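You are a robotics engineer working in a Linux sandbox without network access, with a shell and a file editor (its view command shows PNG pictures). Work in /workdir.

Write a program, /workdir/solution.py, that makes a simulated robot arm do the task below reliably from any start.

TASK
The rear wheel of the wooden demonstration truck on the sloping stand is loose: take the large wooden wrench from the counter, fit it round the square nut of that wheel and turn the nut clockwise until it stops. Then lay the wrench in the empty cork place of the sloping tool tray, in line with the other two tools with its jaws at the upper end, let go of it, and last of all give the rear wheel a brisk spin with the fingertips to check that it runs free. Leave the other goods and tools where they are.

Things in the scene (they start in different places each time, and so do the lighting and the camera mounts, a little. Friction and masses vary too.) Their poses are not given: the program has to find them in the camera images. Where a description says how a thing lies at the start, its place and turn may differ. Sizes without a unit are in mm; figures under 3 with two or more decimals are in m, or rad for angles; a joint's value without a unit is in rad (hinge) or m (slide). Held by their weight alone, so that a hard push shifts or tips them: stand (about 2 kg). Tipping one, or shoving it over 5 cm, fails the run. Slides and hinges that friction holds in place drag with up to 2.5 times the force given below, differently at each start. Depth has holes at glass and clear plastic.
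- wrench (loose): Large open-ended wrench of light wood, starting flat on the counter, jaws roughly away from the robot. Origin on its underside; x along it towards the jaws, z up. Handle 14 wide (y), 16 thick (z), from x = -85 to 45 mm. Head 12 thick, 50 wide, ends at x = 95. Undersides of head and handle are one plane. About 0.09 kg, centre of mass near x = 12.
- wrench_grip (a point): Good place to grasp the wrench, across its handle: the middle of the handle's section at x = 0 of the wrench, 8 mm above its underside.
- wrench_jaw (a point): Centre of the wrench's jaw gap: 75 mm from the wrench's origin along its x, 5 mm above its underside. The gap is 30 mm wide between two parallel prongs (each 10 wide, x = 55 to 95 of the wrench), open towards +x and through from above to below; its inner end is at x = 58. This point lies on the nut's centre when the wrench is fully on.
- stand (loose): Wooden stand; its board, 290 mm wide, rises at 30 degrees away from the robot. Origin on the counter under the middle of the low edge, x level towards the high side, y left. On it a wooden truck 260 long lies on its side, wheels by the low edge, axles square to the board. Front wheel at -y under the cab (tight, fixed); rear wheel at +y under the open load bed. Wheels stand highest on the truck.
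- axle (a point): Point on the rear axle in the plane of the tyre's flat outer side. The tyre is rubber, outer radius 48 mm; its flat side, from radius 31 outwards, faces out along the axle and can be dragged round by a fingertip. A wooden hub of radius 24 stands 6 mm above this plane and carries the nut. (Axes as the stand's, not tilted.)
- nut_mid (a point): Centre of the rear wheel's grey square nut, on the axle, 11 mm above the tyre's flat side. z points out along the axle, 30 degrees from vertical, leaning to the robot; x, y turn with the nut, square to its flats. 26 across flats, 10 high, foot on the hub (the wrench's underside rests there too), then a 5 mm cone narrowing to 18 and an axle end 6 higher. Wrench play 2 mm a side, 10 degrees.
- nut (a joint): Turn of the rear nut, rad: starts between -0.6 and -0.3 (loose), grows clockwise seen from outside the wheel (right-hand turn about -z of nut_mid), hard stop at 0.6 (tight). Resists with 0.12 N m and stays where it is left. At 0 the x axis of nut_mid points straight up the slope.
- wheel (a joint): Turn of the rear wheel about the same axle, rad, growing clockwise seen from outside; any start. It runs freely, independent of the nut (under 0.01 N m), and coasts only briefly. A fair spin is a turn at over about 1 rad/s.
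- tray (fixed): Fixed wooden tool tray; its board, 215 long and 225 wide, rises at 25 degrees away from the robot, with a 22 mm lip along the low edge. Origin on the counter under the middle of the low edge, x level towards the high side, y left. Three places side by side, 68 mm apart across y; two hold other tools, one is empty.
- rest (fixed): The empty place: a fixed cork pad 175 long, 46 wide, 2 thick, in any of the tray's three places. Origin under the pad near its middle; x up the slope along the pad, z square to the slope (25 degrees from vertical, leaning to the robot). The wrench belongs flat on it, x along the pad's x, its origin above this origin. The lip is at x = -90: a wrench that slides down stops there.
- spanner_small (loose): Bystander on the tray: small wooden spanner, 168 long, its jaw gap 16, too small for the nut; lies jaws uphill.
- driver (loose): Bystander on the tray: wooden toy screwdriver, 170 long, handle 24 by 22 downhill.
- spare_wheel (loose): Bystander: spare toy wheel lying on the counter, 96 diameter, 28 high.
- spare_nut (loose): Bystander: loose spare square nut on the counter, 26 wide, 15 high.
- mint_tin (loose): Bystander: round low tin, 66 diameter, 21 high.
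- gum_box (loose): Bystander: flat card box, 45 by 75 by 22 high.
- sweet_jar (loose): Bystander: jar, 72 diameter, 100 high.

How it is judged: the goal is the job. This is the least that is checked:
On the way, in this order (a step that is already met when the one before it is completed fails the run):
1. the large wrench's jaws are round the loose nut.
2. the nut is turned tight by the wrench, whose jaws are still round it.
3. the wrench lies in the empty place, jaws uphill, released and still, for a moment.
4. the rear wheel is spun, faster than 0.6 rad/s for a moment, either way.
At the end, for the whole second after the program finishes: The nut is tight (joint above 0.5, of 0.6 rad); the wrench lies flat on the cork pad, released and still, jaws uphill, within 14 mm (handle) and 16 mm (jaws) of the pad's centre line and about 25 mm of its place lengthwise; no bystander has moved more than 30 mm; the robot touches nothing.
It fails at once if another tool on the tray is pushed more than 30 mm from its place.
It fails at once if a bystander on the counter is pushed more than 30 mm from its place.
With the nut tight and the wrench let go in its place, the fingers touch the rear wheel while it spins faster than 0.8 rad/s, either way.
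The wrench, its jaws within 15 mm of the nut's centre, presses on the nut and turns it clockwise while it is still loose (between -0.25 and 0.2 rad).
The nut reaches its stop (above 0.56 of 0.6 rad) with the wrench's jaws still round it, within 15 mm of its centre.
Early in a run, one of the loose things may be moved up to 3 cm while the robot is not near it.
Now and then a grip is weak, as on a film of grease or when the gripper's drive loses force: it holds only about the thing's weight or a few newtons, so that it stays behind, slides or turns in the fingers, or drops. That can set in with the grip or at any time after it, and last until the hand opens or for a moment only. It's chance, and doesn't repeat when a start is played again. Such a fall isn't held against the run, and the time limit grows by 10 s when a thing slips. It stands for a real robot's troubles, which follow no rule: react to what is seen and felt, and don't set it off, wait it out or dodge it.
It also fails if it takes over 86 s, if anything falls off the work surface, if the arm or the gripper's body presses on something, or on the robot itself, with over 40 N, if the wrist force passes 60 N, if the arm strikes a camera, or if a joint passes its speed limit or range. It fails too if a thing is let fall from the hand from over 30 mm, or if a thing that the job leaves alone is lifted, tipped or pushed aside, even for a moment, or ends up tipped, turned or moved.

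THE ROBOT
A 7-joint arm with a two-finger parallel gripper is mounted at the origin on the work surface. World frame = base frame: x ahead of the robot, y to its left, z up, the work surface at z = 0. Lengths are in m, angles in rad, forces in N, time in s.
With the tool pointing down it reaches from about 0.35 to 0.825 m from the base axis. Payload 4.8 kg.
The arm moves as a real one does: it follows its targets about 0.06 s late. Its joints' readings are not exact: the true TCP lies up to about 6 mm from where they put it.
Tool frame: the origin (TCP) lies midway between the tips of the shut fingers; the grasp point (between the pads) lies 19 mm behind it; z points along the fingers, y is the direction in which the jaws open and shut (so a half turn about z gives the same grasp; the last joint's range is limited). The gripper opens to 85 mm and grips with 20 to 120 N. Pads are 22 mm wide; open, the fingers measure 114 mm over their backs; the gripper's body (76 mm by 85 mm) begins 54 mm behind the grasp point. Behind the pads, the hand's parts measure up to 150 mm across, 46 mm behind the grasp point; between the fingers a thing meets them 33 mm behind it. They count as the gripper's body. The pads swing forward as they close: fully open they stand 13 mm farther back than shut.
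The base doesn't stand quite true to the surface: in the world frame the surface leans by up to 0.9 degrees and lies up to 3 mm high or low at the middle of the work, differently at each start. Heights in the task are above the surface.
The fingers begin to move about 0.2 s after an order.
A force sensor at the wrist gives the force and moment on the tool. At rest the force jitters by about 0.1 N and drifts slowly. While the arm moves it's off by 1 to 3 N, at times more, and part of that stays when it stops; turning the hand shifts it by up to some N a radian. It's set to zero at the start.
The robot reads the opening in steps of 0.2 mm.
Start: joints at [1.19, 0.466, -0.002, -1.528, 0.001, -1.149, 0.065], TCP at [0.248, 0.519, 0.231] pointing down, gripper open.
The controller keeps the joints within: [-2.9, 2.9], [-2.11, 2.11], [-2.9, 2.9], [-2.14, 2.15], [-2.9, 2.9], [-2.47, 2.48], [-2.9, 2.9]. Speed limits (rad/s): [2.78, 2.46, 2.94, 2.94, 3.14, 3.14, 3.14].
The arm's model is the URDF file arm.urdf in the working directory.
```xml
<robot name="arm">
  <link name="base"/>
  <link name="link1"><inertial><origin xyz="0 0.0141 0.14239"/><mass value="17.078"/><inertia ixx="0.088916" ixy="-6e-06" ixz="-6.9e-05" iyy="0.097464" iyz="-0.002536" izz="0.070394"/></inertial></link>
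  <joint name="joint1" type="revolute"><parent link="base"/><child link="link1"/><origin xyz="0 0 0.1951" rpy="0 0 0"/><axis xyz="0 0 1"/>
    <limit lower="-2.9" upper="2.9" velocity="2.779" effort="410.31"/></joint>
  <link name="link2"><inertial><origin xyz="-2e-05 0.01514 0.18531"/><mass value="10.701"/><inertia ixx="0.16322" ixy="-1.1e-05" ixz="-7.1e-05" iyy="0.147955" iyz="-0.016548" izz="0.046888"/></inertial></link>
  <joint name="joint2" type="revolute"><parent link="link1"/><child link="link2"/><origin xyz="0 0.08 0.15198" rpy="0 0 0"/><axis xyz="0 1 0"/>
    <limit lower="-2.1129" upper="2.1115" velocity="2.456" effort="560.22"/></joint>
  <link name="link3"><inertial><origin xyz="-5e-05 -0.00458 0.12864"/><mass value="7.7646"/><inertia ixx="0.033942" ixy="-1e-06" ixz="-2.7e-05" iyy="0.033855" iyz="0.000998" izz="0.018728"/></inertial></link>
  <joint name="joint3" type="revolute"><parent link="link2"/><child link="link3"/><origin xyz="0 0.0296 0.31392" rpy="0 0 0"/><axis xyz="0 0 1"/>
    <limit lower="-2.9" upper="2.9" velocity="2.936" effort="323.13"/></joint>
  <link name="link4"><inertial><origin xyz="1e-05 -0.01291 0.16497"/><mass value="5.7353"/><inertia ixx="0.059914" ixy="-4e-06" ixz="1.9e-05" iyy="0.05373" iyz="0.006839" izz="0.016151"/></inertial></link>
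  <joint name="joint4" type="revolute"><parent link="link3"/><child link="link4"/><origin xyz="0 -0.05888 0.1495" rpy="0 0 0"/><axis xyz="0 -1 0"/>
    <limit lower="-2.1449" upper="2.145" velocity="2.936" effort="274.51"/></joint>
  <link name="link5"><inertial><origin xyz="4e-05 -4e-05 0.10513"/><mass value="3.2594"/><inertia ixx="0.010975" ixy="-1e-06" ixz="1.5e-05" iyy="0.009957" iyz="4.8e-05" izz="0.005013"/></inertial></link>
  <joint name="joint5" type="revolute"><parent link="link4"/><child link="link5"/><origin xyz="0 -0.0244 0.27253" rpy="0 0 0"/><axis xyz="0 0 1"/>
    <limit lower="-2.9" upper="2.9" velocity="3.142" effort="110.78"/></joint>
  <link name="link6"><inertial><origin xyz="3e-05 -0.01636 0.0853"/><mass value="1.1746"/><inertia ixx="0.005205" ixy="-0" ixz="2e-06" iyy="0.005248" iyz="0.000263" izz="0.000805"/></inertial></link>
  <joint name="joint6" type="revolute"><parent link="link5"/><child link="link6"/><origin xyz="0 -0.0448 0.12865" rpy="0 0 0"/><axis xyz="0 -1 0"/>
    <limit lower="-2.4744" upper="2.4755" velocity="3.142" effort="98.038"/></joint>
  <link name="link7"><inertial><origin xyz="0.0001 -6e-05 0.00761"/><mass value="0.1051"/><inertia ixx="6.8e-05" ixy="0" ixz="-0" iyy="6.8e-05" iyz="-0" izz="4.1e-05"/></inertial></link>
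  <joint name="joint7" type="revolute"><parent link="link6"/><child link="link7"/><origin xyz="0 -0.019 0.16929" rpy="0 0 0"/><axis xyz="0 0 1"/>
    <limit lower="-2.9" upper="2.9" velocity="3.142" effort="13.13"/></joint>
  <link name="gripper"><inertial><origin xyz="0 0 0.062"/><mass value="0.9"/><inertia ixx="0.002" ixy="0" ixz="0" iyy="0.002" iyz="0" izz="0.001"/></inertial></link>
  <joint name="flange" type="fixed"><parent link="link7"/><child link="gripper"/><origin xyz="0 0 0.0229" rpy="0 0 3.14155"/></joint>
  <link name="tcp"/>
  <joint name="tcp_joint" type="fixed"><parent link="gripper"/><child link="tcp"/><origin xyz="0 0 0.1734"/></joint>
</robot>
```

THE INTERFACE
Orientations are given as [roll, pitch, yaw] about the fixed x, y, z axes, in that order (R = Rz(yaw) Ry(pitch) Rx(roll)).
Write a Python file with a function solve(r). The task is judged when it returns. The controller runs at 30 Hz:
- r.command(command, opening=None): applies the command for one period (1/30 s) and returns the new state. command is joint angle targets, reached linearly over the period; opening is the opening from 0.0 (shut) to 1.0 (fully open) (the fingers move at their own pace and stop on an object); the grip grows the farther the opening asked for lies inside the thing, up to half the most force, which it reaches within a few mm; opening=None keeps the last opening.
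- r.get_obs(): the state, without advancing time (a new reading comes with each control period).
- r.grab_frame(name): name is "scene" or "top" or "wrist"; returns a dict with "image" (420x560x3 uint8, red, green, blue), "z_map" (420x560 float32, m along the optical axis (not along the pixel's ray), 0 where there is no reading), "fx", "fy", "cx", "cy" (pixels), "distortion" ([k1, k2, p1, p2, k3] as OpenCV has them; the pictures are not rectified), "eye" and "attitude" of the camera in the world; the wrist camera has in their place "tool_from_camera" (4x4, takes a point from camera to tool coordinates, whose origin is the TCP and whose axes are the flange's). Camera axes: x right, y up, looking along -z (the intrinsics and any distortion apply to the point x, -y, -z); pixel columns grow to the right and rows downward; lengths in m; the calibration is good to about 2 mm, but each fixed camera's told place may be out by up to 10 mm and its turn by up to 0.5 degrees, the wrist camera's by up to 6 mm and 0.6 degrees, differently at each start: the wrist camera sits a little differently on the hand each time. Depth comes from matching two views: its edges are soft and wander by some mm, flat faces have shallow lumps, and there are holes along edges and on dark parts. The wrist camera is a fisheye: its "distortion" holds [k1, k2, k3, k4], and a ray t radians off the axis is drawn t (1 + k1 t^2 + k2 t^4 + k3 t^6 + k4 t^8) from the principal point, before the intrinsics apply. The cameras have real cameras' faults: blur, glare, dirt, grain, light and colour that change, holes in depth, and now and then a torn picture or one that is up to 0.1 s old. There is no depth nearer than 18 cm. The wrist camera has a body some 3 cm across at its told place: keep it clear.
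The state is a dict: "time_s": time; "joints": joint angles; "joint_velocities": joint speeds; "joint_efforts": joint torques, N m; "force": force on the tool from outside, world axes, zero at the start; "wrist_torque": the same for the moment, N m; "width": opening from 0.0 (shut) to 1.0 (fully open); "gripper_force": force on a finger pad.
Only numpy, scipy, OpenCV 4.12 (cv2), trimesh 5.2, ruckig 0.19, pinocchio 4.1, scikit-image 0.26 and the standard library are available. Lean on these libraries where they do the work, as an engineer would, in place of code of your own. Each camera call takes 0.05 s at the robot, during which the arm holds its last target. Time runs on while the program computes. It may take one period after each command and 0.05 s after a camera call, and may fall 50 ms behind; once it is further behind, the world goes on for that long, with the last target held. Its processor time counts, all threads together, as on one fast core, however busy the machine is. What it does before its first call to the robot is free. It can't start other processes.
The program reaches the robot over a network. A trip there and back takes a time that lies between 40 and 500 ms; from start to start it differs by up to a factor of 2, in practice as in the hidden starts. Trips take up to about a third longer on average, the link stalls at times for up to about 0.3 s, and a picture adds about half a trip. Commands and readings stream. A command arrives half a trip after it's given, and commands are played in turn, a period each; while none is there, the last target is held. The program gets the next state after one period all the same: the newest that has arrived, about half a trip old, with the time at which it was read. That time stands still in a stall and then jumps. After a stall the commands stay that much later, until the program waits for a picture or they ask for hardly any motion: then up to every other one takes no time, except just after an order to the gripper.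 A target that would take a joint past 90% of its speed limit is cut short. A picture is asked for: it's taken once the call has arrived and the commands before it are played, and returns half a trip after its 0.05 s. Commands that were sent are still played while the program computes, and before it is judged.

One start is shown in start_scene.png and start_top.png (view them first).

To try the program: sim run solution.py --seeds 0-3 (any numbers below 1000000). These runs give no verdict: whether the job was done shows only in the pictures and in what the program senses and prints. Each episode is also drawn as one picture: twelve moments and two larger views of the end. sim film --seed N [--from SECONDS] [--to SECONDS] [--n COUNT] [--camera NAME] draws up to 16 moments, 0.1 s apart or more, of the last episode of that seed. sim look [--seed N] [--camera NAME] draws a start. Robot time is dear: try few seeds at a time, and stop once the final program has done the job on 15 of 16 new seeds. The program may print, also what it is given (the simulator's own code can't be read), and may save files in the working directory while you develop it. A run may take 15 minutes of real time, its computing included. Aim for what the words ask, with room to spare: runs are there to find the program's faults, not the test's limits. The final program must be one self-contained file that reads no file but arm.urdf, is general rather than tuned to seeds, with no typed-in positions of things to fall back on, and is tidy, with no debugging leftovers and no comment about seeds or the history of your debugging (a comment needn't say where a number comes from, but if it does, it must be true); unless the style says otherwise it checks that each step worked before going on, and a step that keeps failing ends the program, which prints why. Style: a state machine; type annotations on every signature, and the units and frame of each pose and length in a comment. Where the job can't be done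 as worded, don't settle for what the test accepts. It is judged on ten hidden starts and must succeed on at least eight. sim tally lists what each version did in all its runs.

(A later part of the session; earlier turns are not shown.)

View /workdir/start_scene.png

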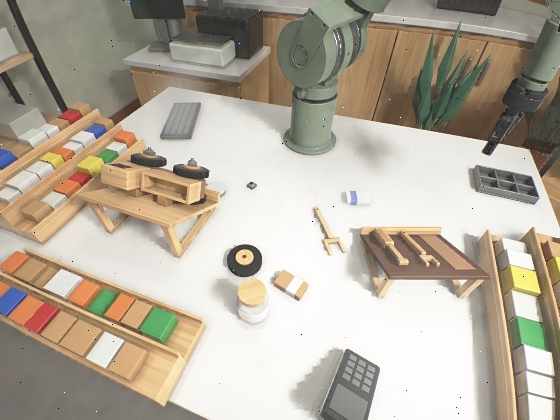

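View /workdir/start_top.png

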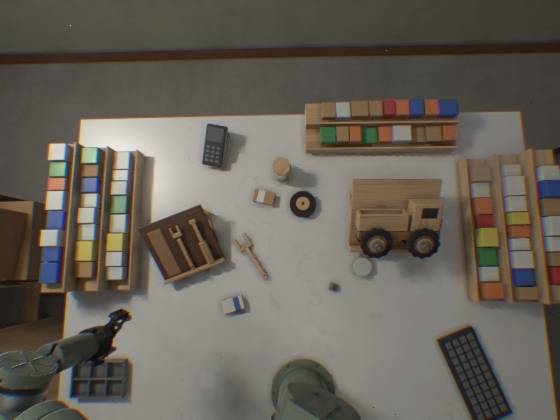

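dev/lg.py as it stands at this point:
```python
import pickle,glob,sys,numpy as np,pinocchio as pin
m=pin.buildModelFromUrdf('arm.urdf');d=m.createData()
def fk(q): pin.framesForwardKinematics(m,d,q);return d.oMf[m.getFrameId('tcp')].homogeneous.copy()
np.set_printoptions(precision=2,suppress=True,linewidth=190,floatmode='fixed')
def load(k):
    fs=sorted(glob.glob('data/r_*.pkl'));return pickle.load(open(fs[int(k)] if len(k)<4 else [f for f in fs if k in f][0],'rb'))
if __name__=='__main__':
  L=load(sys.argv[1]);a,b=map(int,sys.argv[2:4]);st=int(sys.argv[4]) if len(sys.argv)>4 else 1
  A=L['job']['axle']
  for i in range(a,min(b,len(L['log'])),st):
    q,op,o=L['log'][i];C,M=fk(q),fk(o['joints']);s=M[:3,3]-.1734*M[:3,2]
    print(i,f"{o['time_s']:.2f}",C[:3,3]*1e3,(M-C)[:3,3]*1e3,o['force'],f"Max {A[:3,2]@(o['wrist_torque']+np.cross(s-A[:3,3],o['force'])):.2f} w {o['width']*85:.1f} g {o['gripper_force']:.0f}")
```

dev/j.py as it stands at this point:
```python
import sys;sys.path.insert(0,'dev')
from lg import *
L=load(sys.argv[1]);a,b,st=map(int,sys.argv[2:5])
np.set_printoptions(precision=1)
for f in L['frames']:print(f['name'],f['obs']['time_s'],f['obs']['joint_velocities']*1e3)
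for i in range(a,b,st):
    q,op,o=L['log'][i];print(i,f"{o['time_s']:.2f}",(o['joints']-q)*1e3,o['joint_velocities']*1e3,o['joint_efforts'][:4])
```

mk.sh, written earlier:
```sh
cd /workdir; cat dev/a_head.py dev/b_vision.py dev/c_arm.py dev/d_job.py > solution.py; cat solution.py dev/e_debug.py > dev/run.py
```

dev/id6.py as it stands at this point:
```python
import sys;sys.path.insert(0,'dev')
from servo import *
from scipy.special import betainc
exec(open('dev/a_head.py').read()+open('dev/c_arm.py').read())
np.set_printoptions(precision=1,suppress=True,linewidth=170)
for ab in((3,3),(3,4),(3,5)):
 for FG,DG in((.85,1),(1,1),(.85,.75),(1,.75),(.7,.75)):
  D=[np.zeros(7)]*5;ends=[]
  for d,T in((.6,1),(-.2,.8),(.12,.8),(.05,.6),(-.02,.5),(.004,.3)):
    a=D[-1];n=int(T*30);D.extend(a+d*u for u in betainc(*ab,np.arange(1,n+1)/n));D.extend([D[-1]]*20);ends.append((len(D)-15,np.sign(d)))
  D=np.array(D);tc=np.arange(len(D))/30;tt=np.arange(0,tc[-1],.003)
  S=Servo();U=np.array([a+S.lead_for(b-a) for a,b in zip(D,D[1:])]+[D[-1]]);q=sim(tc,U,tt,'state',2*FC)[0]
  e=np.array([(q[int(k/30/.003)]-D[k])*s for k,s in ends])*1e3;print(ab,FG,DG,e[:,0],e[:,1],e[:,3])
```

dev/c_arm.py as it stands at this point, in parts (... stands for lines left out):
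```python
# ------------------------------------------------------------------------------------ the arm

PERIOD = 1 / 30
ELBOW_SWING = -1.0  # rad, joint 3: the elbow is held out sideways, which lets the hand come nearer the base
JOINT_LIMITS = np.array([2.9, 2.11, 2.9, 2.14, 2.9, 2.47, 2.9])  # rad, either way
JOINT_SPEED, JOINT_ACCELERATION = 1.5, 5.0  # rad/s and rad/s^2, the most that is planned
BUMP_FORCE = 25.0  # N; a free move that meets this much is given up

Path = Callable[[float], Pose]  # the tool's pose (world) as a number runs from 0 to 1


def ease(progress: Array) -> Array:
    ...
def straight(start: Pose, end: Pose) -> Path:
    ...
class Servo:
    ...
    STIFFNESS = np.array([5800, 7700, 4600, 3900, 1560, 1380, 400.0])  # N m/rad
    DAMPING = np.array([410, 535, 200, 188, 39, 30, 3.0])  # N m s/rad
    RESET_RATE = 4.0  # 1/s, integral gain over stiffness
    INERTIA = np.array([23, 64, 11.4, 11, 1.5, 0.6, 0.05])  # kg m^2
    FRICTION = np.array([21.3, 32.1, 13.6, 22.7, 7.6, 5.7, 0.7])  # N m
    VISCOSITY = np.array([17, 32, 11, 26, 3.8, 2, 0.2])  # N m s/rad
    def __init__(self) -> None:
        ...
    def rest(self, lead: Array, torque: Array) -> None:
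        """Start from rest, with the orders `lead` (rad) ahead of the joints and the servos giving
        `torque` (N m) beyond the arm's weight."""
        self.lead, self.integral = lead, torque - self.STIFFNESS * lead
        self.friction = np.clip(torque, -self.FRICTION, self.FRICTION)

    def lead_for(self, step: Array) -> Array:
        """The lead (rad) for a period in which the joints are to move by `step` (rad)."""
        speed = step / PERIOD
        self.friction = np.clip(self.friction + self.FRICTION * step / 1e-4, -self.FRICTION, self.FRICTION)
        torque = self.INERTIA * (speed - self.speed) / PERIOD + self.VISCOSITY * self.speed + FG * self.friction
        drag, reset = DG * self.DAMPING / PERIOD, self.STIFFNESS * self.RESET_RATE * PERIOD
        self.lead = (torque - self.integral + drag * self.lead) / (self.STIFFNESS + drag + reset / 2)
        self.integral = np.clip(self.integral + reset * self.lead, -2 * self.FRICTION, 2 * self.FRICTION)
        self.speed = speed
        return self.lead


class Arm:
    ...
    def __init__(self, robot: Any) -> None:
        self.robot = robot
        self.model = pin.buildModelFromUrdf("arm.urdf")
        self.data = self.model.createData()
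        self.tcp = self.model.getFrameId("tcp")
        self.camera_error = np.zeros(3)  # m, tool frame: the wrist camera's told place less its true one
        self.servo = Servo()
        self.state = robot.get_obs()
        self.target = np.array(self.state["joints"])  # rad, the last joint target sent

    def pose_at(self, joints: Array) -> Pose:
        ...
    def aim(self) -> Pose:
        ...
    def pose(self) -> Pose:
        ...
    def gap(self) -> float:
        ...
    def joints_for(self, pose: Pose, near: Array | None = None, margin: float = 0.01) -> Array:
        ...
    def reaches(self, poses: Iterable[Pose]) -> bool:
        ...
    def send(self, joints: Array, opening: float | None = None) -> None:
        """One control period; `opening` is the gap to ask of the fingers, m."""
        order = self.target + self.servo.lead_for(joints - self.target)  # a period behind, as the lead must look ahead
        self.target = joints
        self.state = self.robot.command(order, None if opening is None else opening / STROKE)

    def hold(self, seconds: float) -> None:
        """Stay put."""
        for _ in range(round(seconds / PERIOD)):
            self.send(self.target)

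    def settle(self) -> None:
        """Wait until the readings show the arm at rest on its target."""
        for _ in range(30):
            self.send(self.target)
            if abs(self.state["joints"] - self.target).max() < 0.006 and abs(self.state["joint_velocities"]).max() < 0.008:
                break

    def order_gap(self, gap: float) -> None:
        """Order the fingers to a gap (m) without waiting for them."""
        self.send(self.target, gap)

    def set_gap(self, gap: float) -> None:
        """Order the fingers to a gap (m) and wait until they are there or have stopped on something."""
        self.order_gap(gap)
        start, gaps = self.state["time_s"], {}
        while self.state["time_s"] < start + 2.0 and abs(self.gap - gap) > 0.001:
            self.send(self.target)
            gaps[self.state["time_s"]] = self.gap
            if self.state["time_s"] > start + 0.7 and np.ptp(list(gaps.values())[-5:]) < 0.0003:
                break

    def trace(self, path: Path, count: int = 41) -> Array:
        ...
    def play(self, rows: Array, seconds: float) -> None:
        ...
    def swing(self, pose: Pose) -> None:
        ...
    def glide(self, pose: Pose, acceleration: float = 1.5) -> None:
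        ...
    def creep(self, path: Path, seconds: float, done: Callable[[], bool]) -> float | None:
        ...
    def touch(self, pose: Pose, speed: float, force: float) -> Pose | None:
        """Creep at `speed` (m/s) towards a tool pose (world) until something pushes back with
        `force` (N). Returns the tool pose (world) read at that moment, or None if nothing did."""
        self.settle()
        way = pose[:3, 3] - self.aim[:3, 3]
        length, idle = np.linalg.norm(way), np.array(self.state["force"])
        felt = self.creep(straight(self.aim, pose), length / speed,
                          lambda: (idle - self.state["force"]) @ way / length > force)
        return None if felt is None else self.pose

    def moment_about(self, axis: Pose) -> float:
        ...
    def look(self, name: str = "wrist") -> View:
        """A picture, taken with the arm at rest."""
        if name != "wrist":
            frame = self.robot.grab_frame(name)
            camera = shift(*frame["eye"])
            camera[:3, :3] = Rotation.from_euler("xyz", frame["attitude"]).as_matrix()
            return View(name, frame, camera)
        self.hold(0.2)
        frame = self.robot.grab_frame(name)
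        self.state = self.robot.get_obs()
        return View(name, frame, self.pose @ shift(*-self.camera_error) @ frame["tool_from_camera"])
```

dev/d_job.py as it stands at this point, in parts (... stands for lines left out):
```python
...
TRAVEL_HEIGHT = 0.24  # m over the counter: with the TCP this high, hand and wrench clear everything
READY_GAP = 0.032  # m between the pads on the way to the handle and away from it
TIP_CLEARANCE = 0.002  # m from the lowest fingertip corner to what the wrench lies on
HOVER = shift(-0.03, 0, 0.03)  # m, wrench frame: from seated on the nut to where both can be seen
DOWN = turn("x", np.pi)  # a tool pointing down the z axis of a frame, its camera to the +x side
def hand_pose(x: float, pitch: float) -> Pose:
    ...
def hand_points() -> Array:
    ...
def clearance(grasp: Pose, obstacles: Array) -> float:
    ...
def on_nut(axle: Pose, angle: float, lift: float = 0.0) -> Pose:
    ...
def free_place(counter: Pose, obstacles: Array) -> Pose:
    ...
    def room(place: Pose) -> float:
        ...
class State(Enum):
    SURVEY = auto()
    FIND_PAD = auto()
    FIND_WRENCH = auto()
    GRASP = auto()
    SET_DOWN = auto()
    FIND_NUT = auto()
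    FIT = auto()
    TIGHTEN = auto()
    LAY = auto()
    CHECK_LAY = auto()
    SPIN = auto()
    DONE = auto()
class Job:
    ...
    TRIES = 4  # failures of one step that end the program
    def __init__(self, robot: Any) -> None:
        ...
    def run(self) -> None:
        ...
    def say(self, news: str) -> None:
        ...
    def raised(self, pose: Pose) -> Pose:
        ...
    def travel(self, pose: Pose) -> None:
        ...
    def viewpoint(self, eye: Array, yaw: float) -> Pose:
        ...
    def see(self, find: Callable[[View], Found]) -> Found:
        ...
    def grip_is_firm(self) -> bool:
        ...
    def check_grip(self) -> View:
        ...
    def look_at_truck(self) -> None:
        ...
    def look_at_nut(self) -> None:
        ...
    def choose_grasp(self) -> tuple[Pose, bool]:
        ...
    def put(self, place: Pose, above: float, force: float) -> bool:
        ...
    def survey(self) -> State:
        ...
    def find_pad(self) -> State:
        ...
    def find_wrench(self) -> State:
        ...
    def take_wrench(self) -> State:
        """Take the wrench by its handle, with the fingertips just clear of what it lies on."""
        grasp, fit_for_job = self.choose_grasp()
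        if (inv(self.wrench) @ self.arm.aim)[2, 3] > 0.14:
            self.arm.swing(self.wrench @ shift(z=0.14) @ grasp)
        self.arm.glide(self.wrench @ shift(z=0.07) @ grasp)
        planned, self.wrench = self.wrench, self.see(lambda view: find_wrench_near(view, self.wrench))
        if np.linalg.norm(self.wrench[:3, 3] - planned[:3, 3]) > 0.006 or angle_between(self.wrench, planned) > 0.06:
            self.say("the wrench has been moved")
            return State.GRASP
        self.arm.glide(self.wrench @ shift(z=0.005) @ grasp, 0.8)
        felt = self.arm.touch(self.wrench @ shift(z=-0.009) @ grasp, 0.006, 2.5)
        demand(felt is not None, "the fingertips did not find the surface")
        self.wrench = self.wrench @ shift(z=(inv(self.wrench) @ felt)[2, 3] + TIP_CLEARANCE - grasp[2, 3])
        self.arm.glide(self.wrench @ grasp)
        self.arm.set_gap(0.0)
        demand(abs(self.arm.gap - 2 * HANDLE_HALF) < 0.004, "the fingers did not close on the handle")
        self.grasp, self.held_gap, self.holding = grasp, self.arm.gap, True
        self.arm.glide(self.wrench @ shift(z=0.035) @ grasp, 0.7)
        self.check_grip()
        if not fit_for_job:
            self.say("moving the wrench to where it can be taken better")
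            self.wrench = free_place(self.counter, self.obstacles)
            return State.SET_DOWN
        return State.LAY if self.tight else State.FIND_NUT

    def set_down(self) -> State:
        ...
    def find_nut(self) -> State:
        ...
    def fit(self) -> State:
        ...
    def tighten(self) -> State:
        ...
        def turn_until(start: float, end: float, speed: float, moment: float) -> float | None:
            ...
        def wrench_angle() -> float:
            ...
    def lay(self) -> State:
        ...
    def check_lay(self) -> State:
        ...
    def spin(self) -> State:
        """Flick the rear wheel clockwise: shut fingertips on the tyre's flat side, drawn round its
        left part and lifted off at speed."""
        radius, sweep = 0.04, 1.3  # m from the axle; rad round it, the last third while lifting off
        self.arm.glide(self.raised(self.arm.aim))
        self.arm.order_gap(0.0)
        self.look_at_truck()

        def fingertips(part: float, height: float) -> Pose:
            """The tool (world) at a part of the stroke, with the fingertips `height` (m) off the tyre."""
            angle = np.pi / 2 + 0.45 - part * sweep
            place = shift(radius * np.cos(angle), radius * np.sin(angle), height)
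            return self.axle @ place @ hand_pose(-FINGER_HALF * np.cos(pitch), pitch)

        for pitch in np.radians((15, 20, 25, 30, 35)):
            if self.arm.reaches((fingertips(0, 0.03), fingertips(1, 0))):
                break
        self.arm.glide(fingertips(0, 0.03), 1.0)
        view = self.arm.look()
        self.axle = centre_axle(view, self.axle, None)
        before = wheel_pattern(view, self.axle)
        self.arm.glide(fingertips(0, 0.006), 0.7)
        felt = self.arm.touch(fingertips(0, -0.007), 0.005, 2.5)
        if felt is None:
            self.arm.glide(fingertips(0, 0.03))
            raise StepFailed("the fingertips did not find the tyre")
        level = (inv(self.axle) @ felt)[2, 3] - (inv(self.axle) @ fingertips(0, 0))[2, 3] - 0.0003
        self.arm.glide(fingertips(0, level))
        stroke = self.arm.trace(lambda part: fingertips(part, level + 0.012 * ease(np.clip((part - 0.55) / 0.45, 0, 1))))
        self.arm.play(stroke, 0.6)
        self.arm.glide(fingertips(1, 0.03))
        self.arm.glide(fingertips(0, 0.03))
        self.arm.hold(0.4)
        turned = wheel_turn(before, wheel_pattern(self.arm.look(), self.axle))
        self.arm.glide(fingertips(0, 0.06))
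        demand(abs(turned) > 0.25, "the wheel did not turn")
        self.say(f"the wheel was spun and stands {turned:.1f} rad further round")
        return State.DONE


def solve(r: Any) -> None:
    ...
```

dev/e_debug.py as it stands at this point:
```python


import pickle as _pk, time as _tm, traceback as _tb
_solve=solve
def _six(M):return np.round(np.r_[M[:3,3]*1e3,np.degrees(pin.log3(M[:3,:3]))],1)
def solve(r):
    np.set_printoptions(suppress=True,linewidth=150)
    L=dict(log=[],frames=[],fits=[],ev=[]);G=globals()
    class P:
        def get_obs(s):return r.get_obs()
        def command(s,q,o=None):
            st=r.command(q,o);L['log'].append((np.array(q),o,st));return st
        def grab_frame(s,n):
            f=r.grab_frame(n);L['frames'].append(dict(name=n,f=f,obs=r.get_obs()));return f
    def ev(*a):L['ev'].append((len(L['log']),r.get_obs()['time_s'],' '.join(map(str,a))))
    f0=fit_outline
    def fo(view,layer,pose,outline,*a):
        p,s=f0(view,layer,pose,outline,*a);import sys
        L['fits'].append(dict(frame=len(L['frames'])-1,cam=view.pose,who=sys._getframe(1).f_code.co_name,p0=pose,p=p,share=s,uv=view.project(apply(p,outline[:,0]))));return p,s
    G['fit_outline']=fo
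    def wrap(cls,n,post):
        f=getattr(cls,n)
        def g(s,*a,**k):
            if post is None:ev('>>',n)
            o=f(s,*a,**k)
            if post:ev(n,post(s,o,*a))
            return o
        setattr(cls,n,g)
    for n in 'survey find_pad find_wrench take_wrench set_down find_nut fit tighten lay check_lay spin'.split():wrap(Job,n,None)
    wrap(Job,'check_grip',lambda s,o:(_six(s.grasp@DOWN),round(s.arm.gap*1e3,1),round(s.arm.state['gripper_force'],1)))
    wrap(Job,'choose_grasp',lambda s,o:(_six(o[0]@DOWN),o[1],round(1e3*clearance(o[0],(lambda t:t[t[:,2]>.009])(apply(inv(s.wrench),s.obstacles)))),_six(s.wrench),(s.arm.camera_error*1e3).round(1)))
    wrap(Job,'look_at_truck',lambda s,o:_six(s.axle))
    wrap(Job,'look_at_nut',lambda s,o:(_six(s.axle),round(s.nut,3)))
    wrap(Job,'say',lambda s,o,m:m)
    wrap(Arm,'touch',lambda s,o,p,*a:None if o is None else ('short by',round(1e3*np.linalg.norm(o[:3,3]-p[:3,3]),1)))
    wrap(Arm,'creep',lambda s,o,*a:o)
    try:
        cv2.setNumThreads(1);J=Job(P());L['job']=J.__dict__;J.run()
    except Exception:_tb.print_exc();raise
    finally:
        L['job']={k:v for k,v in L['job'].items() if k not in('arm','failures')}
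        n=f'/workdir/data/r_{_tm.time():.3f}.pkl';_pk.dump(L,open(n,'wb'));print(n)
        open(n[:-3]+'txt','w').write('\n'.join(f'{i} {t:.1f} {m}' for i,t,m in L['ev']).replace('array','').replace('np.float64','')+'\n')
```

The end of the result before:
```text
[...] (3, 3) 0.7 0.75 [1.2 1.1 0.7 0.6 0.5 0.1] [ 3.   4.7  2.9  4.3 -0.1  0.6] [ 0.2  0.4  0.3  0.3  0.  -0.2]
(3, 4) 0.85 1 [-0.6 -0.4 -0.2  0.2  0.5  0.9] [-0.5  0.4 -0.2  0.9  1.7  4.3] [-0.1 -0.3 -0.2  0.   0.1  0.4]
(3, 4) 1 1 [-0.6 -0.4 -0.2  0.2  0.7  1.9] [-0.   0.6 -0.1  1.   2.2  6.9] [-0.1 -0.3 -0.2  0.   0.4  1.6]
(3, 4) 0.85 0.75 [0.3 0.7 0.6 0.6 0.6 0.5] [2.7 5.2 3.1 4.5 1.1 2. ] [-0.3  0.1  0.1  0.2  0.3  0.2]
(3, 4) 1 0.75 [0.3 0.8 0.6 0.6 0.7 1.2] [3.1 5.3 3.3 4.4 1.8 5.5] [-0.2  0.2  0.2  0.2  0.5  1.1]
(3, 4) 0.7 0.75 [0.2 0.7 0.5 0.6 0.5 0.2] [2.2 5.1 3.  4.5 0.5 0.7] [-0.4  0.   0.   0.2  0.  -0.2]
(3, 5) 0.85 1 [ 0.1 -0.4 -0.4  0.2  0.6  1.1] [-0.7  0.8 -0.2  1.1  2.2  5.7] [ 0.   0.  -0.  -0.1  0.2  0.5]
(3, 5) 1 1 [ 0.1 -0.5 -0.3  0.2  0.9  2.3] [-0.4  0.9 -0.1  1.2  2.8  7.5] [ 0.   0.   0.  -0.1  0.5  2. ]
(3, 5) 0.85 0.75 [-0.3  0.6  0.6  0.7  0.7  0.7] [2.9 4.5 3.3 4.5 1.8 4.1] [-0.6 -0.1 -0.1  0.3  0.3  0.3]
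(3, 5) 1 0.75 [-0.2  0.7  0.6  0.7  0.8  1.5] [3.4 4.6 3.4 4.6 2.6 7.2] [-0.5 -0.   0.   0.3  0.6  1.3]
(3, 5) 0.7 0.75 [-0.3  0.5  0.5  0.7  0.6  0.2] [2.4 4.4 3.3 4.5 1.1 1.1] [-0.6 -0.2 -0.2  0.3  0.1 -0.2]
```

```bash
cd /workdir; python3 - <<'E'
s=open('dev/c_arm.py').read()
s=s.replace("+ FG * self.friction","+ self.friction").replace("DG * self.DAMPING","self.DAMPING")
s=s.replace("""        self.friction = np.clip(torque, -self.FRICTION, self.FRICTION)
""","""        self.friction = torque
""")
s=s.replace("""        self.friction = np.clip(self.friction + self.FRICTION * step / 1e-4, -self.FRICTION, self.FRICTION)
""","""        self.friction += (0.85 * self.FRICTION * np.sign(step) - self.friction) * np.minimum(abs(step) / 2e-4, 1)
""").replace("self.friction = torque\n","self.friction = torque.copy()\n")
s=s.replace('''        self.target = np.array(self.state["joints"])  # rad, the last joint target sent
''','''        self.target = np.array(self.state["joints"])  # rad, where the joints are meant to be
        self.order = self.target  # rad, the last order sent: the target and the servo's lead
''')
s=s.replace('''        order = self.target + self.servo.lead_for(joints - self.target)  # a period behind, as the lead must look ahead''','''        self.order = self.target + self.servo.lead_for(joints - self.target)  # one period behind, to look ahead''').replace("command(order,","command(self.order,")
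a=s.index('    def settle(');b=s.index('    def order_gap')
s=s[:a]+'''    def settle(self) -> None:
        """Wait until the readings show the arm at rest, and take where it is as the target."""
        start = self.state["time_s"]
        while self.state["time_s"] < start + 1.5:
            self.send(self.target)
            if (self.state["time_s"] > start + 0.25 and abs(self.state["joints"] - self.target).max() < 0.008
                    and abs(self.state["joint_velocities"]).max() < 0.01):
                break
        self.anchor()

    def anchor(self) -> None:
        """Start afresh from the resting arm's readings."""
        self.target = np.array(self.state["joints"])
        weight = pin.computeGeneralizedGravity(self.model, self.data, self.target)
        self.servo.rest(self.order - self.target, self.state["joint_efforts"] - weight)

'''+s[b:]
s=s.replace('''        self.hold(0.2)
        frame = self.robot.grab_frame(name)
        self.state = self.robot.get_obs()
''','''        self.settle()
        frame = self.robot.grab_frame(name)
        self.state = self.robot.get_obs()
        self.anchor()
''')
s=s.replace("1.5, 5.0  #","1.5, 4.0  #")
open('dev/c_arm.py','w').write(s)
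s=open('dev/d_job.py').read()
s=s.replace("shift(z=-0.009) @ grasp, 0.006, 2.5)","shift(z=-0.009) @ grasp, 0.004, 2.0)").replace("self.wrench @ shift(z=0.005) @ grasp, 0.8","self.wrench @ shift(z=0.003) @ grasp, 0.4")
s=s.replace("fingertips(0, -0.007), 0.005, 2.5","fingertips(0, -0.007), 0.004, 2.0")
open('dev/d_job.py','w').write(s)
s=open('dev/e_debug.py').read()
s=s.replace("L['log'].append((np.array(q),o,st))","L['log'].append((np.array(L['job']['arm'].target),o,st))")
open('dev/e_debug.py','w').write(s)
E
cat > dev/go.sh <<'E'
cd /workdir; sh dev/mk.sh; sim run dev/run.py --seeds $1 > out.txt; grep -v -E "drawn|printed" out.txt; if [ -n "$2" ]; then for f in $(grep -o '/workdir/data/r_[0-9.]*pkl' out.txt); do echo $f; cat ${f%pkl}txt; done; fi; grep drawn out.txt | tail -1
E
sh dev/go.sh 2 v
```

```text
seed 2: stopped at 44.81 s: the force at the wrist passed 60 N (44.81 s, 0.68 s of it while the program computed)
  peaks (forces smoothed over 0.04 s; joint_speed as a share of its limit): {'wrist_N': 62.18, 'joint_speed': 0.53}
     32.4 s  the nut is tight, seen at 0.62 rad
     38.3 s  LAY failed: the hand bumped into something
    /workdir/data/r_1799218304.018.pkl
1 run
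/workdir/data/r_1799218304.018.pkl
0 0.0 >> survey
11 1.0 >> find_pad
58 2.8 >> find_wrench
99 4.6 >> take_wrench
99 4.6 choose_grasp (([ 8. ,  0. ,  4.8, -0. , 15. ,  0. ]), True, 20, ([453.7,  -5. ,   0.3,   0.2,  -0.3, -34.6]), ([-3.7,  1.8, -0.5]))
251 10.0 creep 0.5125
251 10.0 touch ('short by', (5.8))
305 12.0 check_grip (([ 9.8,  0.1,  5.3,  0. , 14.2, -0.3]), 12.2, 58.9)
305 12.0 >> find_nut
369 14.5 look_at_truck [ 547.2 -185.4  150.1   -1.9  -30.2   -7.2]
373 14.9 check_grip (([10.6, -0.6,  5.7, -0. , 13.7, -0.2]), 12.2, 58.9)
373 14.9 >> fit
453 17.7 check_grip (([ 9.9, -0.2,  5.7,  0. , 14.1, -0.4]), 12.2, 58.9)
453 17.7 look_at_nut (([ 547.9, -184.7,  150.4,   -1.9,  -30.2,   -7.2]), -0.582)
562 21.4 creep 0.935
562 21.4 touch ('short by', (1.2))
568 21.6 >> tighten
681 25.4 creep None
817 29.9 creep 0.7075
882 32.4 check_grip (([11. , -0.3,  6.3,  0.1, 13.7, -0.7]), 12.2, 59.8)
882 32.4 look_at_nut (([ 551.1, -188.3,  150.4,   -1.9,  -30.2,   -7.2]), 0.618)
882 32.4 say the nut is tight, seen at 0.62 rad
882 32.4 >> lay
970 35.6 check_grip (([ 9.5, -0.2,  5.5, -0. , 14.4, -0.4]), 12.2, 59.7)
1051 38.3 creep 0.87
1051 38.3 touch ('short by', (1.5))
1053 38.3 say LAY failed: the hand bumped into something
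1053 38.3 >> set_down
1239 44.5 creep 0.87
1239 44.5 touch ('short by', (2.4))
seed 2 drawn, picture: /workdir/pics/film_12_2.png
```

```bash
cd /workdir; python3 dev/lg.py -1 205 262 3; echo; python3 dev/lg.py -1 490 850 6; echo;  python3 dev/lg.py -1 1020 1062 2
```

View /workdir/pics/film_12_2.png

```text
205 8.47 [459.04  -7.67   6.51] [-0.12 -0.06  1.28] [ 0.43 -0.69  0.37] Max -0.02 w 31.9 g 0
208 8.58 [459.05  -7.66   6.20] [-0.02  0.32  0.93] [-0.08 -0.56 -0.51] Max 0.11 w 31.9 g 0
211 8.67 [459.06  -7.66   5.83] [-0.26  0.26  0.81] [ 0.00 -0.30 -0.06] Max 0.05 w 31.9 g 0
214 8.78 [459.07  -7.65   5.44] [-0.23  0.00  0.62] [-0.11 -0.82 -0.29] Max 0.12 w 31.9 g 0
217 8.88 [459.08  -7.65   5.05] [-0.20 -0.00  0.66] [ 0.12 -0.52 -0.05] Max 0.05 w 31.9 g 0
220 8.97 [459.09  -7.64   4.65] [-0.19  0.11  0.78] [ 0.21 -0.42 -0.08] Max 0.03 w 31.9 g 0
223 9.07 [459.10  -7.64   4.25] [-0.21  0.21  0.91] [ 0.07 -0.46 -0.06] Max 0.05 w 31.9 g 0
226 9.18 [459.11  -7.63   3.85] [-0.28  0.26  0.88] [ 0.11 -0.41 -0.24] Max 0.05 w 31.9 g 0
229 9.28 [459.12  -7.63   3.45] [-0.10  0.04  0.75] [ 0.10 -0.61 -0.20] Max 0.08 w 31.9 g 0
232 9.38 [459.13  -7.62   3.05] [-0.18  0.08  0.76] [-0.10 -0.28  0.20] Max 0.06 w 31.9 g 0
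235 9.47 [459.15  -7.62   2.65] [-0.27  0.09  0.78] [-0.00 -0.39  0.12] Max 0.05 w 31.9 g 0
238 9.57 [459.16  -7.61   2.25] [-0.22 -0.11  0.84] [-0.14 -0.62  0.10] Max 0.08 w 31.9 g 0
241 9.62 [459.17  -7.61   1.85] [ 0.10 -0.12  1.10] [-0.41 -0.47  0.01] Max 0.13 w 31.9 g 0
244 9.78 [459.18  -7.60   1.49] [0.36 0.04 0.95] [-0.22 -0.38  0.14] Max 0.07 w 31.9 g 0
247 9.88 [459.19  -7.60   1.10] [ 0.54 -0.33  1.10] [-0.31 -0.14 -0.12] Max 0.10 w 31.9 g 0
250 9.97 [459.20  -7.59   0.75] [ 0.52 -0.23  1.24] [-0.54 -2.86  4.90] Max 0.09 w 31.9 g 2
253 10.08 [459.24  -7.57   2.36] [ 0.41 -0.28 -0.59] [ 2.35 -2.47 16.49] Max -1.43 w 31.9 g 8
256 10.17 [459.27  -7.55   3.98] [ 0.42 -0.26 -2.33] [ 2.41 -4.31 24.80] Max -1.85 w 31.9 g 12
259 10.28 [459.27  -7.55   3.98] [ 0.40 -0.24 -2.36] [ 1.62 -5.52 27.05] Max -1.71 w 31.9 g 14

490 18.97 [ 483.15 -213.07  144.88] [0.18 0.16 0.22] [-0.08  0.29 -1.05] Max -0.07 w 12.2 g 59
496 19.24 [ 483.22 -213.21  144.29] [-0.26 -0.00  0.36] [-0.30 -0.11 -0.85] Max -0.05 w 12.2 g 59
502 19.45 [ 484.03 -213.30  142.93] [-1.15  0.02  1.54] [-0.32  0.02 -1.05] Max -0.06 w 12.2 g 59
508 19.64 [ 484.93 -213.40  141.40] [-1.49  0.43  1.64] [-0.28 -0.42 -1.02] Max -0.06 w 12.2 g 59
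514 19.86 [ 485.85 -213.51  139.86] [-0.86  0.15  1.68] [-0.46 -0.29 -1.21] Max -0.06 w 12.2 g 59
520 20.05 [ 486.77 -213.61  138.31] [-1.03  0.03  1.72] [-0.24 -0.19 -0.93] Max -0.06 w 12.2 g 59
526 20.25 [ 487.69 -213.71  136.77] [-1.05  0.27  1.71] [ 0.04  0.04 -1.15] Max -0.06 w 12.2 g 59
532 20.45 [ 488.60 -213.82  135.22] [-1.02  0.13  1.73] [-0.07 -0.31 -0.75] Max -0.05 w 12.2 g 59
538 20.66 [ 489.52 -213.92  133.68] [-0.95  0.03  1.69] [ 0.14  0.12 -0.62] Max -0.05 w 12.2 g 59
544 20.85 [ 490.44 -214.03  132.14] [-1.03  0.15  1.72] [-0.23 -0.42 -0.93] Max -0.04 w 12.2 g 59
550 21.04 [ 491.36 -214.13  130.59] [-1.00  0.00  1.83] [-0.09  0.59 -0.54] Max -0.07 w 12.2 g 59
556 21.26 [ 492.28 -214.24  129.05] [-1.02  0.22  1.63] [-0.56  0.38 -0.95] Max -0.07 w 12.2 g 59
562 21.46 [ 492.57 -214.27  128.56] [-0.40 -0.12  0.65] [-3.92  0.33  4.63] Max -0.05 w 12.2 g 60
568 21.65 [ 491.03 -214.07  131.22] [ 1.38 -0.19 -2.61] [-6.84 -0.01 10.54] Max -0.05 w 12.2 g 61
574 21.85 [ 491.03 -214.07  131.22] [ 0.55 -0.87 -1.42] [ 0.07 -1.11 -1.14] Max -0.03 w 12.2 g 59
580 22.05 [ 491.03 -214.07  131.22] [ 1.11 -0.07 -0.12] [ 0.57 -0.79 -0.55] Max -0.04 w 12.2 g 59
586 22.26 [ 491.10 -213.39  131.32] [ 0.10 -0.09  0.11] [-0.08 -0.15 -0.84] Max -0.04 w 12.2 g 59
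592 22.45 [ 489.41 -209.71  129.97] [ 1.79 -3.88  1.50] [-0.53 -0.57 -0.90] Max -0.06 w 12.2 g 59
598 22.66 [ 487.84 -204.32  128.66] [ 0.56 -4.55  1.09] [-0.26 -0.74 -0.96] Max -0.03 w 12.2 g 59
604 22.84 [ 486.66 -198.61  127.57] [-1.14 -5.26  0.55] [ 1.51 -2.96 -0.04] Max 0.01 w 12.2 g 59
610 23.06 [ 485.94 -192.78  126.73] [-2.47 -5.51  0.27] [ 4.31 -2.57  0.46] Max 0.26 w 12.2 g 59
616 23.25 [ 485.68 -186.87  126.14] [-3.61 -5.91 -0.01] [ 4.25 -0.91  1.21] Max 0.25 w 12.2 g 59
622 23.45 [ 485.88 -180.94  125.82] [-4.23 -5.82 -0.41] [5.02 0.46 2.86] Max 0.23 w 12.2 g 59
628 23.65 [ 486.55 -175.03  125.78] [-4.92 -5.73 -0.88] [4.99 1.65 2.73] Max 0.23 w 12.2 g 59
634 23.86 [ 487.67 -169.20  126.00] [-5.51 -5.32 -1.41] [4.71 2.17 4.27] Max 0.25 w 12.2 g 60
640 24.04 [ 489.23 -163.49  126.48] [-6.22 -5.61 -1.99] [3.27 2.20 3.67] Max 0.28 w 12.2 g 60
646 24.24 [ 491.23 -157.95  127.23] [-6.85 -5.38 -2.65] [3.48 3.33 6.61] Max 0.24 w 12.2 g 60
652 24.44 [ 493.63 -152.66  128.23] [-7.50 -5.32 -3.37] [3.45 3.69 7.07] Max 0.25 w 12.2 g 60
658 24.65 [ 496.44 -147.59  129.48] [-8.08 -4.81 -4.12] [4.42 3.46 7.44] Max 0.26 w 12.2 g 60
664 24.86 [ 499.63 -142.81  130.97] [-8.54 -4.32 -4.77] [3.46 4.63 9.13] Max 0.26 w 12.2 g 61
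670 25.05 [ 503.17 -138.35  132.69] [-9.04 -3.96 -4.99] [1.50 5.91 7.02] Max 0.26 w 12.2 g 61
676 25.26 [ 503.70 -137.75  132.95] [-6.78 -1.15 -3.86] [0.01 5.58 6.86] Max 0.28 w 12.2 g 60
682 25.45 [ 503.70 -137.75  132.95] [-4.95  0.98 -3.21] [-0.05  4.95  8.54] Max 0.28 w 12.2 g 61
688 25.65 [ 503.70 -137.75  132.95] [-5.00  0.95 -3.05] [-0.25  5.96  7.80] Max 0.29 w 12.2 g 61
694 25.86 [ 503.70 -137.75  132.95] [-4.99  0.94 -3.04] [-0.16  5.83  7.69] Max 0.29 w 12.2 g 61
700 26.04 [ 503.70 -137.75  132.95] [-4.99  0.95 -3.04] [-0.21  5.85  7.69] Max 0.28 w 12.2 g 61
706 26.25 [ 503.70 -137.75  132.95] [-5.01  0.97 -3.06] [-0.21  5.81  7.74] Max 0.28 w 12.2 g 61
712 26.37 [ 503.70 -137.75  132.95] [-4.98  0.95 -3.04] [-0.20  5.80  7.64] Max 0.28 w 12.2 g 61
718 26.65 [ 503.70 -137.75  132.95] [-4.99  0.97 -3.05] [-0.18  5.75  7.72] Max 0.27 w 12.2 g 61
724 26.86 [ 503.70 -137.75  132.95] [-4.98  0.97 -3.04] [-0.28  5.75  7.78] Max 0.28 w 12.2 g 61
730 27.05 [ 504.15 -137.39  133.18] [-5.44  0.60 -3.27] [-0.23  5.75  7.68] Max 0.28 w 12.2 g 61
736 27.24 [ 504.69 -136.68  133.44] [-4.21  0.04 -2.44] [-3.01  1.97  2.28] Max 0.34 w 12.2 g 60
742 27.45 [ 505.34 -135.98  133.76] [-3.54  0.16 -2.31] [-3.56  3.60  2.63] Max 0.37 w 12.2 g 60
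748 27.65 [ 506.02 -135.27  134.11] [-3.11 -0.35 -1.57] [-2.44  2.88 -1.48] Max 0.37 w 12.2 g 59
754 27.84 [ 506.73 -134.57  134.46] [-2.93 -0.48 -1.30] [-2.68  2.61 -3.13] Max 0.38 w 12.2 g 59
760 28.03 [ 507.44 -133.88  134.82] [-2.17 -0.70 -1.05] [-1.47  1.49 -4.83] Max 0.35 w 12.2 g 59
766 28.25 [ 508.16 -133.20  135.19] [-1.14 -0.84 -0.68] [-0.87  0.61 -6.56] Max 0.38 w 12.2 g 59
772 28.45 [ 508.89 -132.54  135.56] [-1.03 -0.78 -0.74] [-1.09  0.92 -6.17] Max 0.38 w 12.2 g 59
778 28.66 [ 509.63 -131.90  135.94] [-0.91 -0.78 -0.38] [-0.19  0.32 -8.42] Max 0.38 w 12.2 g 58
784 28.85 [ 510.36 -131.27  136.32] [-0.82 -0.77 -0.36] [-0.65  1.47 -7.99] Max 0.37 w 12.2 g 59
790 29.05 [ 511.11 -130.66  136.70] [-0.75 -0.76 -0.44] [-0.81  1.42 -7.83] Max 0.38 w 12.2 g 59
796 29.25 [ 511.86 -130.06  137.09] [-0.66 -0.76 -0.52] [-1.21  1.83 -7.05] Max 0.39 w 12.2 g 59
802 29.44 [ 512.62 -129.47  137.49] [-0.49 -0.89 -0.24] [-0.77  1.44 -8.71] Max 0.38 w 12.2 g 58
808 29.66 [ 513.38 -128.90  137.89] [-0.18 -0.86 -0.03] [-0.48  1.05 -9.94] Max 0.47 w 12.2 g 58
814 29.86 [ 514.16 -128.34  138.29] [-0.02 -0.95 -0.09] [ 0.02 -0.21 -9.77] Max 0.55 w 12.2 g 59
820 30.05 [ 513.62 -128.73  138.01] [1.32 0.05 0.51] [ 0.71  0.53 -8.92] Max 0.64 w 12.2 g 59
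826 30.25 [ 508.34 -133.05  135.28] [6.93 4.58 3.37] [ 1.05  1.39 -8.75] Max 0.65 w 12.2 g 59
832 30.43 [ 504.74 -136.61  133.46] [7.31 5.46 4.15] [-0.27 -0.75 -2.76] Max 0.16 w 12.2 g 60
838 30.63 [ 503.83 -136.62  134.81] [2.90 0.61 0.92] [-0.88 -0.56 -0.93] Max 0.12 w 12.2 g 60
844 30.63 [ 497.65 -135.83  145.51] [ 9.08 -0.17 -9.78] [-0.88 -0.56 -0.93] Max 0.12 w 12.2 g 60

1020 37.25 [485.30 316.09  83.24] [-0.78 -0.01  1.51] [-0.00  0.08 -1.10] Max 0.30 w 12.2 g 60
1022 37.33 [485.53 316.13  82.76] [-0.86 -0.14  1.41] [ 0.14  0.15 -0.58] Max 0.11 w 12.2 g 60
1024 37.39 [485.76 316.17  82.28] [-0.96 -0.16  1.39] [-0.24  0.47 -0.74] Max 0.29 w 12.2 g 60
1026 37.46 [485.99 316.21  81.80] [-1.02 -0.17  1.41] [-0.32 -0.12 -0.96] Max 0.41 w 12.2 g 60
1028 37.52 [486.22 316.25  81.32] [-0.96 -0.14  1.44] [-0.67 -0.13 -0.66] Max 0.47 w 12.2 g 60
1030 37.59 [486.45 316.30  80.84] [-0.61 -0.11  1.53] [ 0.11 -0.58 -0.34] Max 0.08 w 12.2 g 60
1032 37.59 [486.68 316.34  80.36] [-0.84 -0.15  2.01] [ 0.11 -0.58 -0.34] Max 0.08 w 12.2 g 60
1034 37.59 [486.89 316.37  79.92] [-1.05 -0.19  2.46] [ 0.11 -0.58 -0.34] Max 0.08 w 12.2 g 60
1036 37.59 [487.06 316.40  79.56] [-1.22 -0.22  2.81] [ 0.11 -0.58 -0.34] Max 0.08 w 12.2 g 60
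1038 37.87 [487.20 316.43  79.26] [-0.89 -0.33  1.74] [ 0.18 -0.40 -0.58] Max 0.10 w 12.2 g 60
1040 37.93 [487.38 316.46  78.89] [-1.08 -0.37  2.09] [ 0.01 -0.34 -0.49] Max 0.16 w 12.2 g 60
1042 37.99 [487.55 316.49  78.54] [-1.26 -0.19  2.34] [-0.25 -0.26 -0.34] Max 0.21 w 12.2 g 60
1044 38.06 [487.70 316.52  78.21] [-1.31 -0.12  2.26] [ 0.06 -0.17 -0.67] Max 0.16 w 12.2 g 60
1046 38.12 [487.87 316.55  77.87] [-1.11 -0.08  2.21] [ 0.27 -0.51 -1.12] Max 0.20 w 12.2 g 60
1048 38.20 [487.89 316.55  77.83] [-0.67  0.09  1.80] [-0.42 -0.03 -0.94] Max 0.45 w 12.2 g 60
1050 38.26 [487.89 316.55  77.83] [-0.48  0.10  1.39] [-5.72 -1.00 15.48] Max -1.23 w 12.2 g 62
1052 38.33 [487.78 316.57  78.12] [-0.31  0.08  0.96] [-25.51  -3.85  51.96] Max -1.29 w 12.2 g 68
1054 38.39 [487.78 316.57  78.95] [-0.31  0.10  0.13] [-27.54  -5.47  52.46] Max -0.39 w 12.2 g 68
1056 38.46 [487.78 316.57  83.91] [-0.29  0.09 -4.83] [-27.46  -5.59  52.41] Max -0.43 w 12.2 g 68
1058 38.52 [487.78 316.57  95.02] [ -0.29   0.11 -15.94] [-27.48  -5.60  52.47] Max -0.46 w 12.2 g 68
1060 38.59 [487.78 316.57 112.38] [ -0.27   0.10 -33.29] [-27.49  -5.59  52.52] Max -0.46 w 12.2 g 68
```

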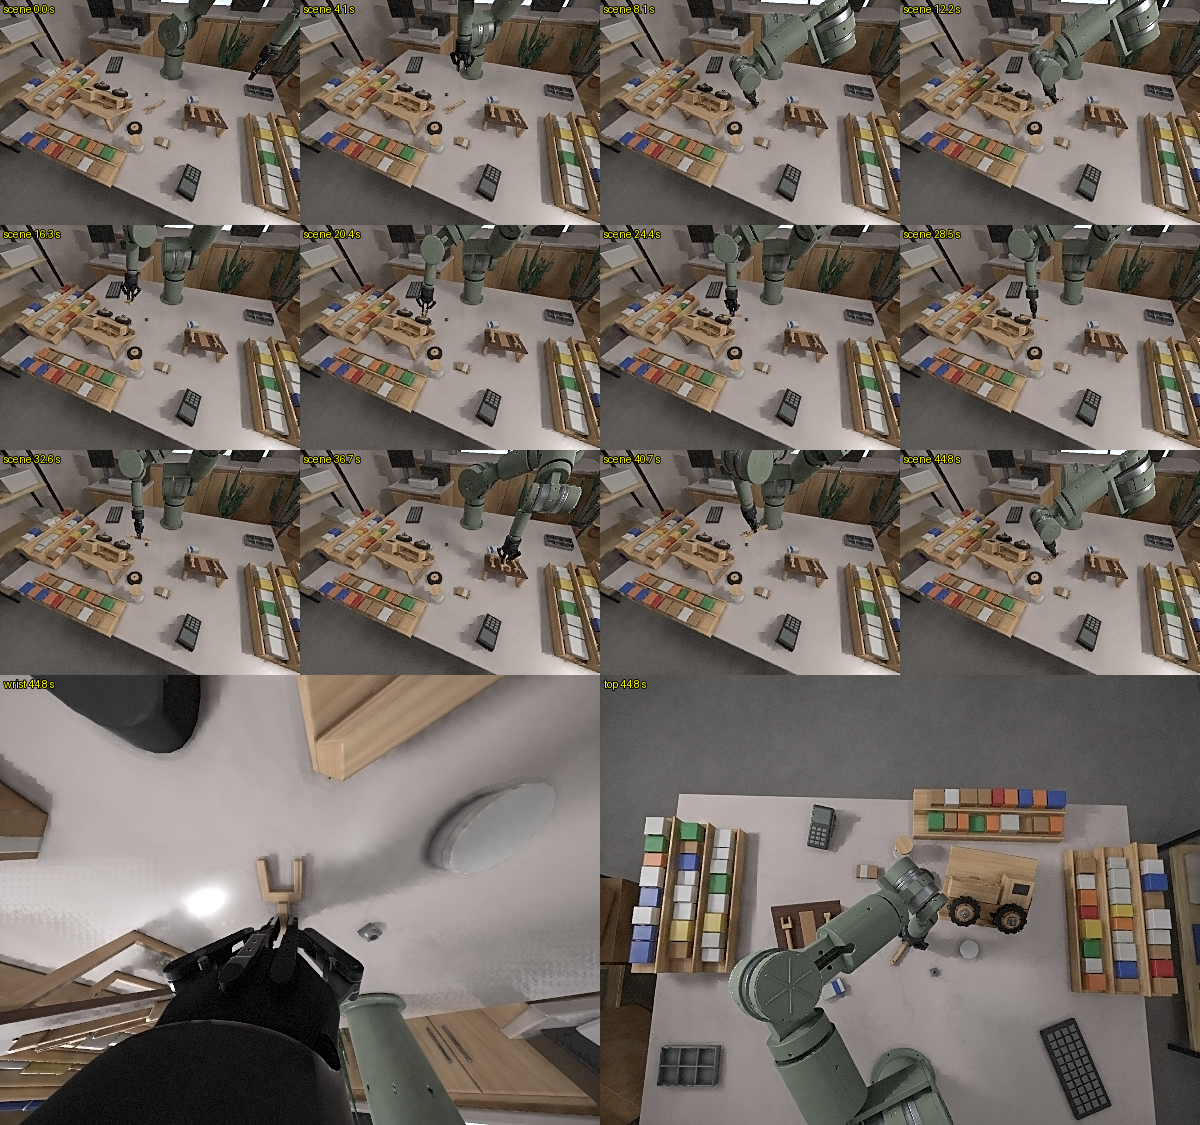

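```bash
cd /workdir; python3 dev/j.py -1 570 830 10 | tail -26; python3 - <<'E'
import sys;sys.path.insert(0,'dev')
from lg import *
L=load('-1')
for i in (570,620,660,700,800):
    q,_,o=L['log'][i];print(q,o['joint_efforts']-pin.computeGeneralizedGravity(m,d,o['joints']))
E
```

```text
570 21.73 [-2.6  6.4 -0.0  2.5 10.1 -1.3 -6.2] [  2.0 -31.4   0.9   1.3 -21.0   0.9  43.4] [  20.8 -104.9  -13.4    3.8]
580 22.05 [-0.9  1.7  0.0  2.5  1.2 -1.3 -0.4] [  9.9 -24.0  -0.2  -8.6  -7.3  -0.4   3.0] [  19.7 -109.4  -13.5   -9.5]
590 22.38 [  2.5  -1.2   0.0  -1.8   0.9  11.4 -43.6] [ 0.0 -0.3  0.8  0.6  0.0 -0.3 18.1] [ -6.9 -60.4 -13.7  13.3]
600 22.72 [  7.9  -2.0  -0.0  -7.7  -2.3  27.2 -81.5] [ -11.0    0.8   -0.4    0.8   -0.1 -103.2  398.3] [-22.6 -56.9 -13.6  38.9]
610 23.06 [ 10.9  -2.2   0.0  -9.9 -11.8  29.9 -79.8] [ -25.4   -0.2    0.4   19.0    1.0 -118.3  395.5] [-22.5 -68.0 -13.5  36.1]
620 23.38 [ 12.4  -1.9   0.0 -10.0 -18.9  30.7 -84.3] [ -29.1    0.3    0.5   15.7   42.6 -117.8  382.5] [-23.9 -87.8 -13.4  35.5]
630 23.72 [ 12.5  -1.2  -0.0  -9.3 -21.8  28.1 -79.4] [ -31.8    0.4    0.1   13.3   58.4 -114.0  370.9] [-24.8 -96.8 -13.3  35.3]
640 24.04 [ 13.0   0.0   0.0  -8.7 -24.9  27.0 -81.2] [ -32.9   -0.1    0.2    9.6   71.2 -106.3  365.7] [-25.5 -87.3 -13.2  35.0]
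650 24.38 [ 12.7   1.7   0.0  -7.6 -26.4  24.2 -77.6] [-29.3   0.2  -0.6   5.9  74.7 -82.7 297.1] [-24.5 -95.6 -13.1  34.0]
660 24.72 [ 12.9   3.7  -0.0  -6.8 -29.0  22.6 -79.3] [-30.8   0.1  -0.4   3.4  91.2 -85.5 349.9] [ -25.9 -110.6  -13.1   33.8]
670 25.05 [ 12.6   4.0   0.0  -5.8 -30.8  19.8 -78.7] [-31.1  -8.3  -0.3  -0.9  97.8 -75.6 349.3] [ -26.2 -106.0  -12.9   16.3]
680 25.38 [  7.0   2.6  -0.0  -5.7 -11.4   6.0  -8.7] [-12.5  -1.4   1.2   0.1  79.3 -42.9 212.2] [ -23.7 -105.2  -12.9   13.5]
690 25.72 [ 5.6  2.2 -0.0 -5.7 -8.6  3.6 -2.0] [ 0.3 -0.1  0.7  0.6 -1.2  0.0 -0.2] [ -24.9 -106.4  -12.8   28.3]
700 26.04 [ 5.7  2.2 -0.0 -5.8 -8.6  3.7 -2.0] [-0.3  0.5 -0.7 -0.2 -0.1  0.1 -0.3] [ -24.1 -105.9  -12.8   30.5]
710 26.37 [ 5.6  2.2  0.0 -5.8 -8.6  3.7 -2.0] [ 0.3  0.7 -1.0  0.5  0.8 -0.6  0.2] [ -24.1 -105.8  -12.8   30.7]
720 26.72 [ 5.7  2.2 -0.0 -5.8 -8.6  3.7 -2.0] [ 0.3 -0.2 -0.3  0.2 -0.1  0.3  1.1] [ -24.1 -105.8  -12.8   30.8]
730 27.05 [  6.3   2.4  -0.0  -5.8 -10.7   4.9  -8.3] [-0.1 -0.5  0.1 -0.7 -0.1  0.7  0.0] [ -30.8 -116.2  -12.8   36.3]
740 27.38 [  3.5   1.9  -0.0  -4.0  -6.0   3.1 -12.9] [-16.8   0.1   0.1   0.3  28.3 -20.8  58.2] [ -24.7 -113.9  -12.7   18.2]
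750 27.72 [  1.2   0.1  -0.0  -3.8  -4.5   2.4 -12.8] [ -6.8  -4.1   0.1  -1.1  20.2 -12.1  61.0] [ -23.5 -109.2  -12.6   34.6]
760 28.03 [  1.1   0.3   0.0  -2.1  -4.6   2.6 -13.6] [-5.5 -0.2 -0.2 18.9 18.9 -6.8 60.9] [ -23.2 -112.7  -12.6   41.7]
770 28.36 [  1.1   0.9   0.0  -0.1  -4.6   2.6 -14.2] [ -5.0   0.4   0.6  -0.0  19.5 -10.0  59.6] [ -22.7 -119.4  -12.7   41.5]
780 28.71 [  1.4   0.1   0.0   0.3  -5.1   2.6 -16.1] [ -4.8  -2.7  -0.0   0.3  20.0 -10.9  59.3] [ -22.9 -113.7  -12.8   41.1]
790 29.05 [  1.3   0.5  -0.0   0.8  -5.0   2.3 -15.7] [-4.6  0.3  0.0  0.5 19.0 -9.5 59.6] [ -23.4 -117.2  -13.0   38.4]
800 29.39 [  1.2   0.5   0.1   1.3  -4.9   2.3 -15.0] [-5.5 -7.1  0.1 -0.4 19.3 -7.9 59.7] [ -23.3 -116.5  -13.1   33.0]
810 29.72 [  1.2   0.3   0.0   1.8  -5.1   2.4 -15.8] [-4.8  0.9  1.0  0.6 18.7 -9.1 57.6] [ -23.1 -115.5  -13.3   25.3]
820 30.05 [-0.4  0.2  0.0  1.8  1.7 -0.7  4.5] [-3.9 -0.2 -0.3  0.3 19.1 -9.0 59.2] [ -23.3 -120.8  -13.5   14.5]
[ 0.34  0.85 -1.00 -1.79  1.10 -0.71 -1.59] [ 20.83 -26.32   9.50 -12.93  -8.94   1.99   0.92]
[ 0.31  0.85 -1.00 -1.77  1.12 -0.84 -1.15] [-23.94  -9.45   9.15  18.63   6.87  -6.60   1.08]
[ 0.26  0.85 -1.00 -1.77  1.23 -0.97 -0.67] [-25.88 -31.70   9.15  16.94   6.41  -5.39   1.61]
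[ 0.25  0.84 -1.00 -1.77  1.26 -0.99 -0.54] [-24.15 -27.02   9.15  13.52   6.54  -4.12   1.51]
[ 0.24  0.84 -1.00 -1.77  1.31 -1.02 -0.39] [-23.27 -37.70   8.69  15.80   8.49  -4.83   0.84]
```

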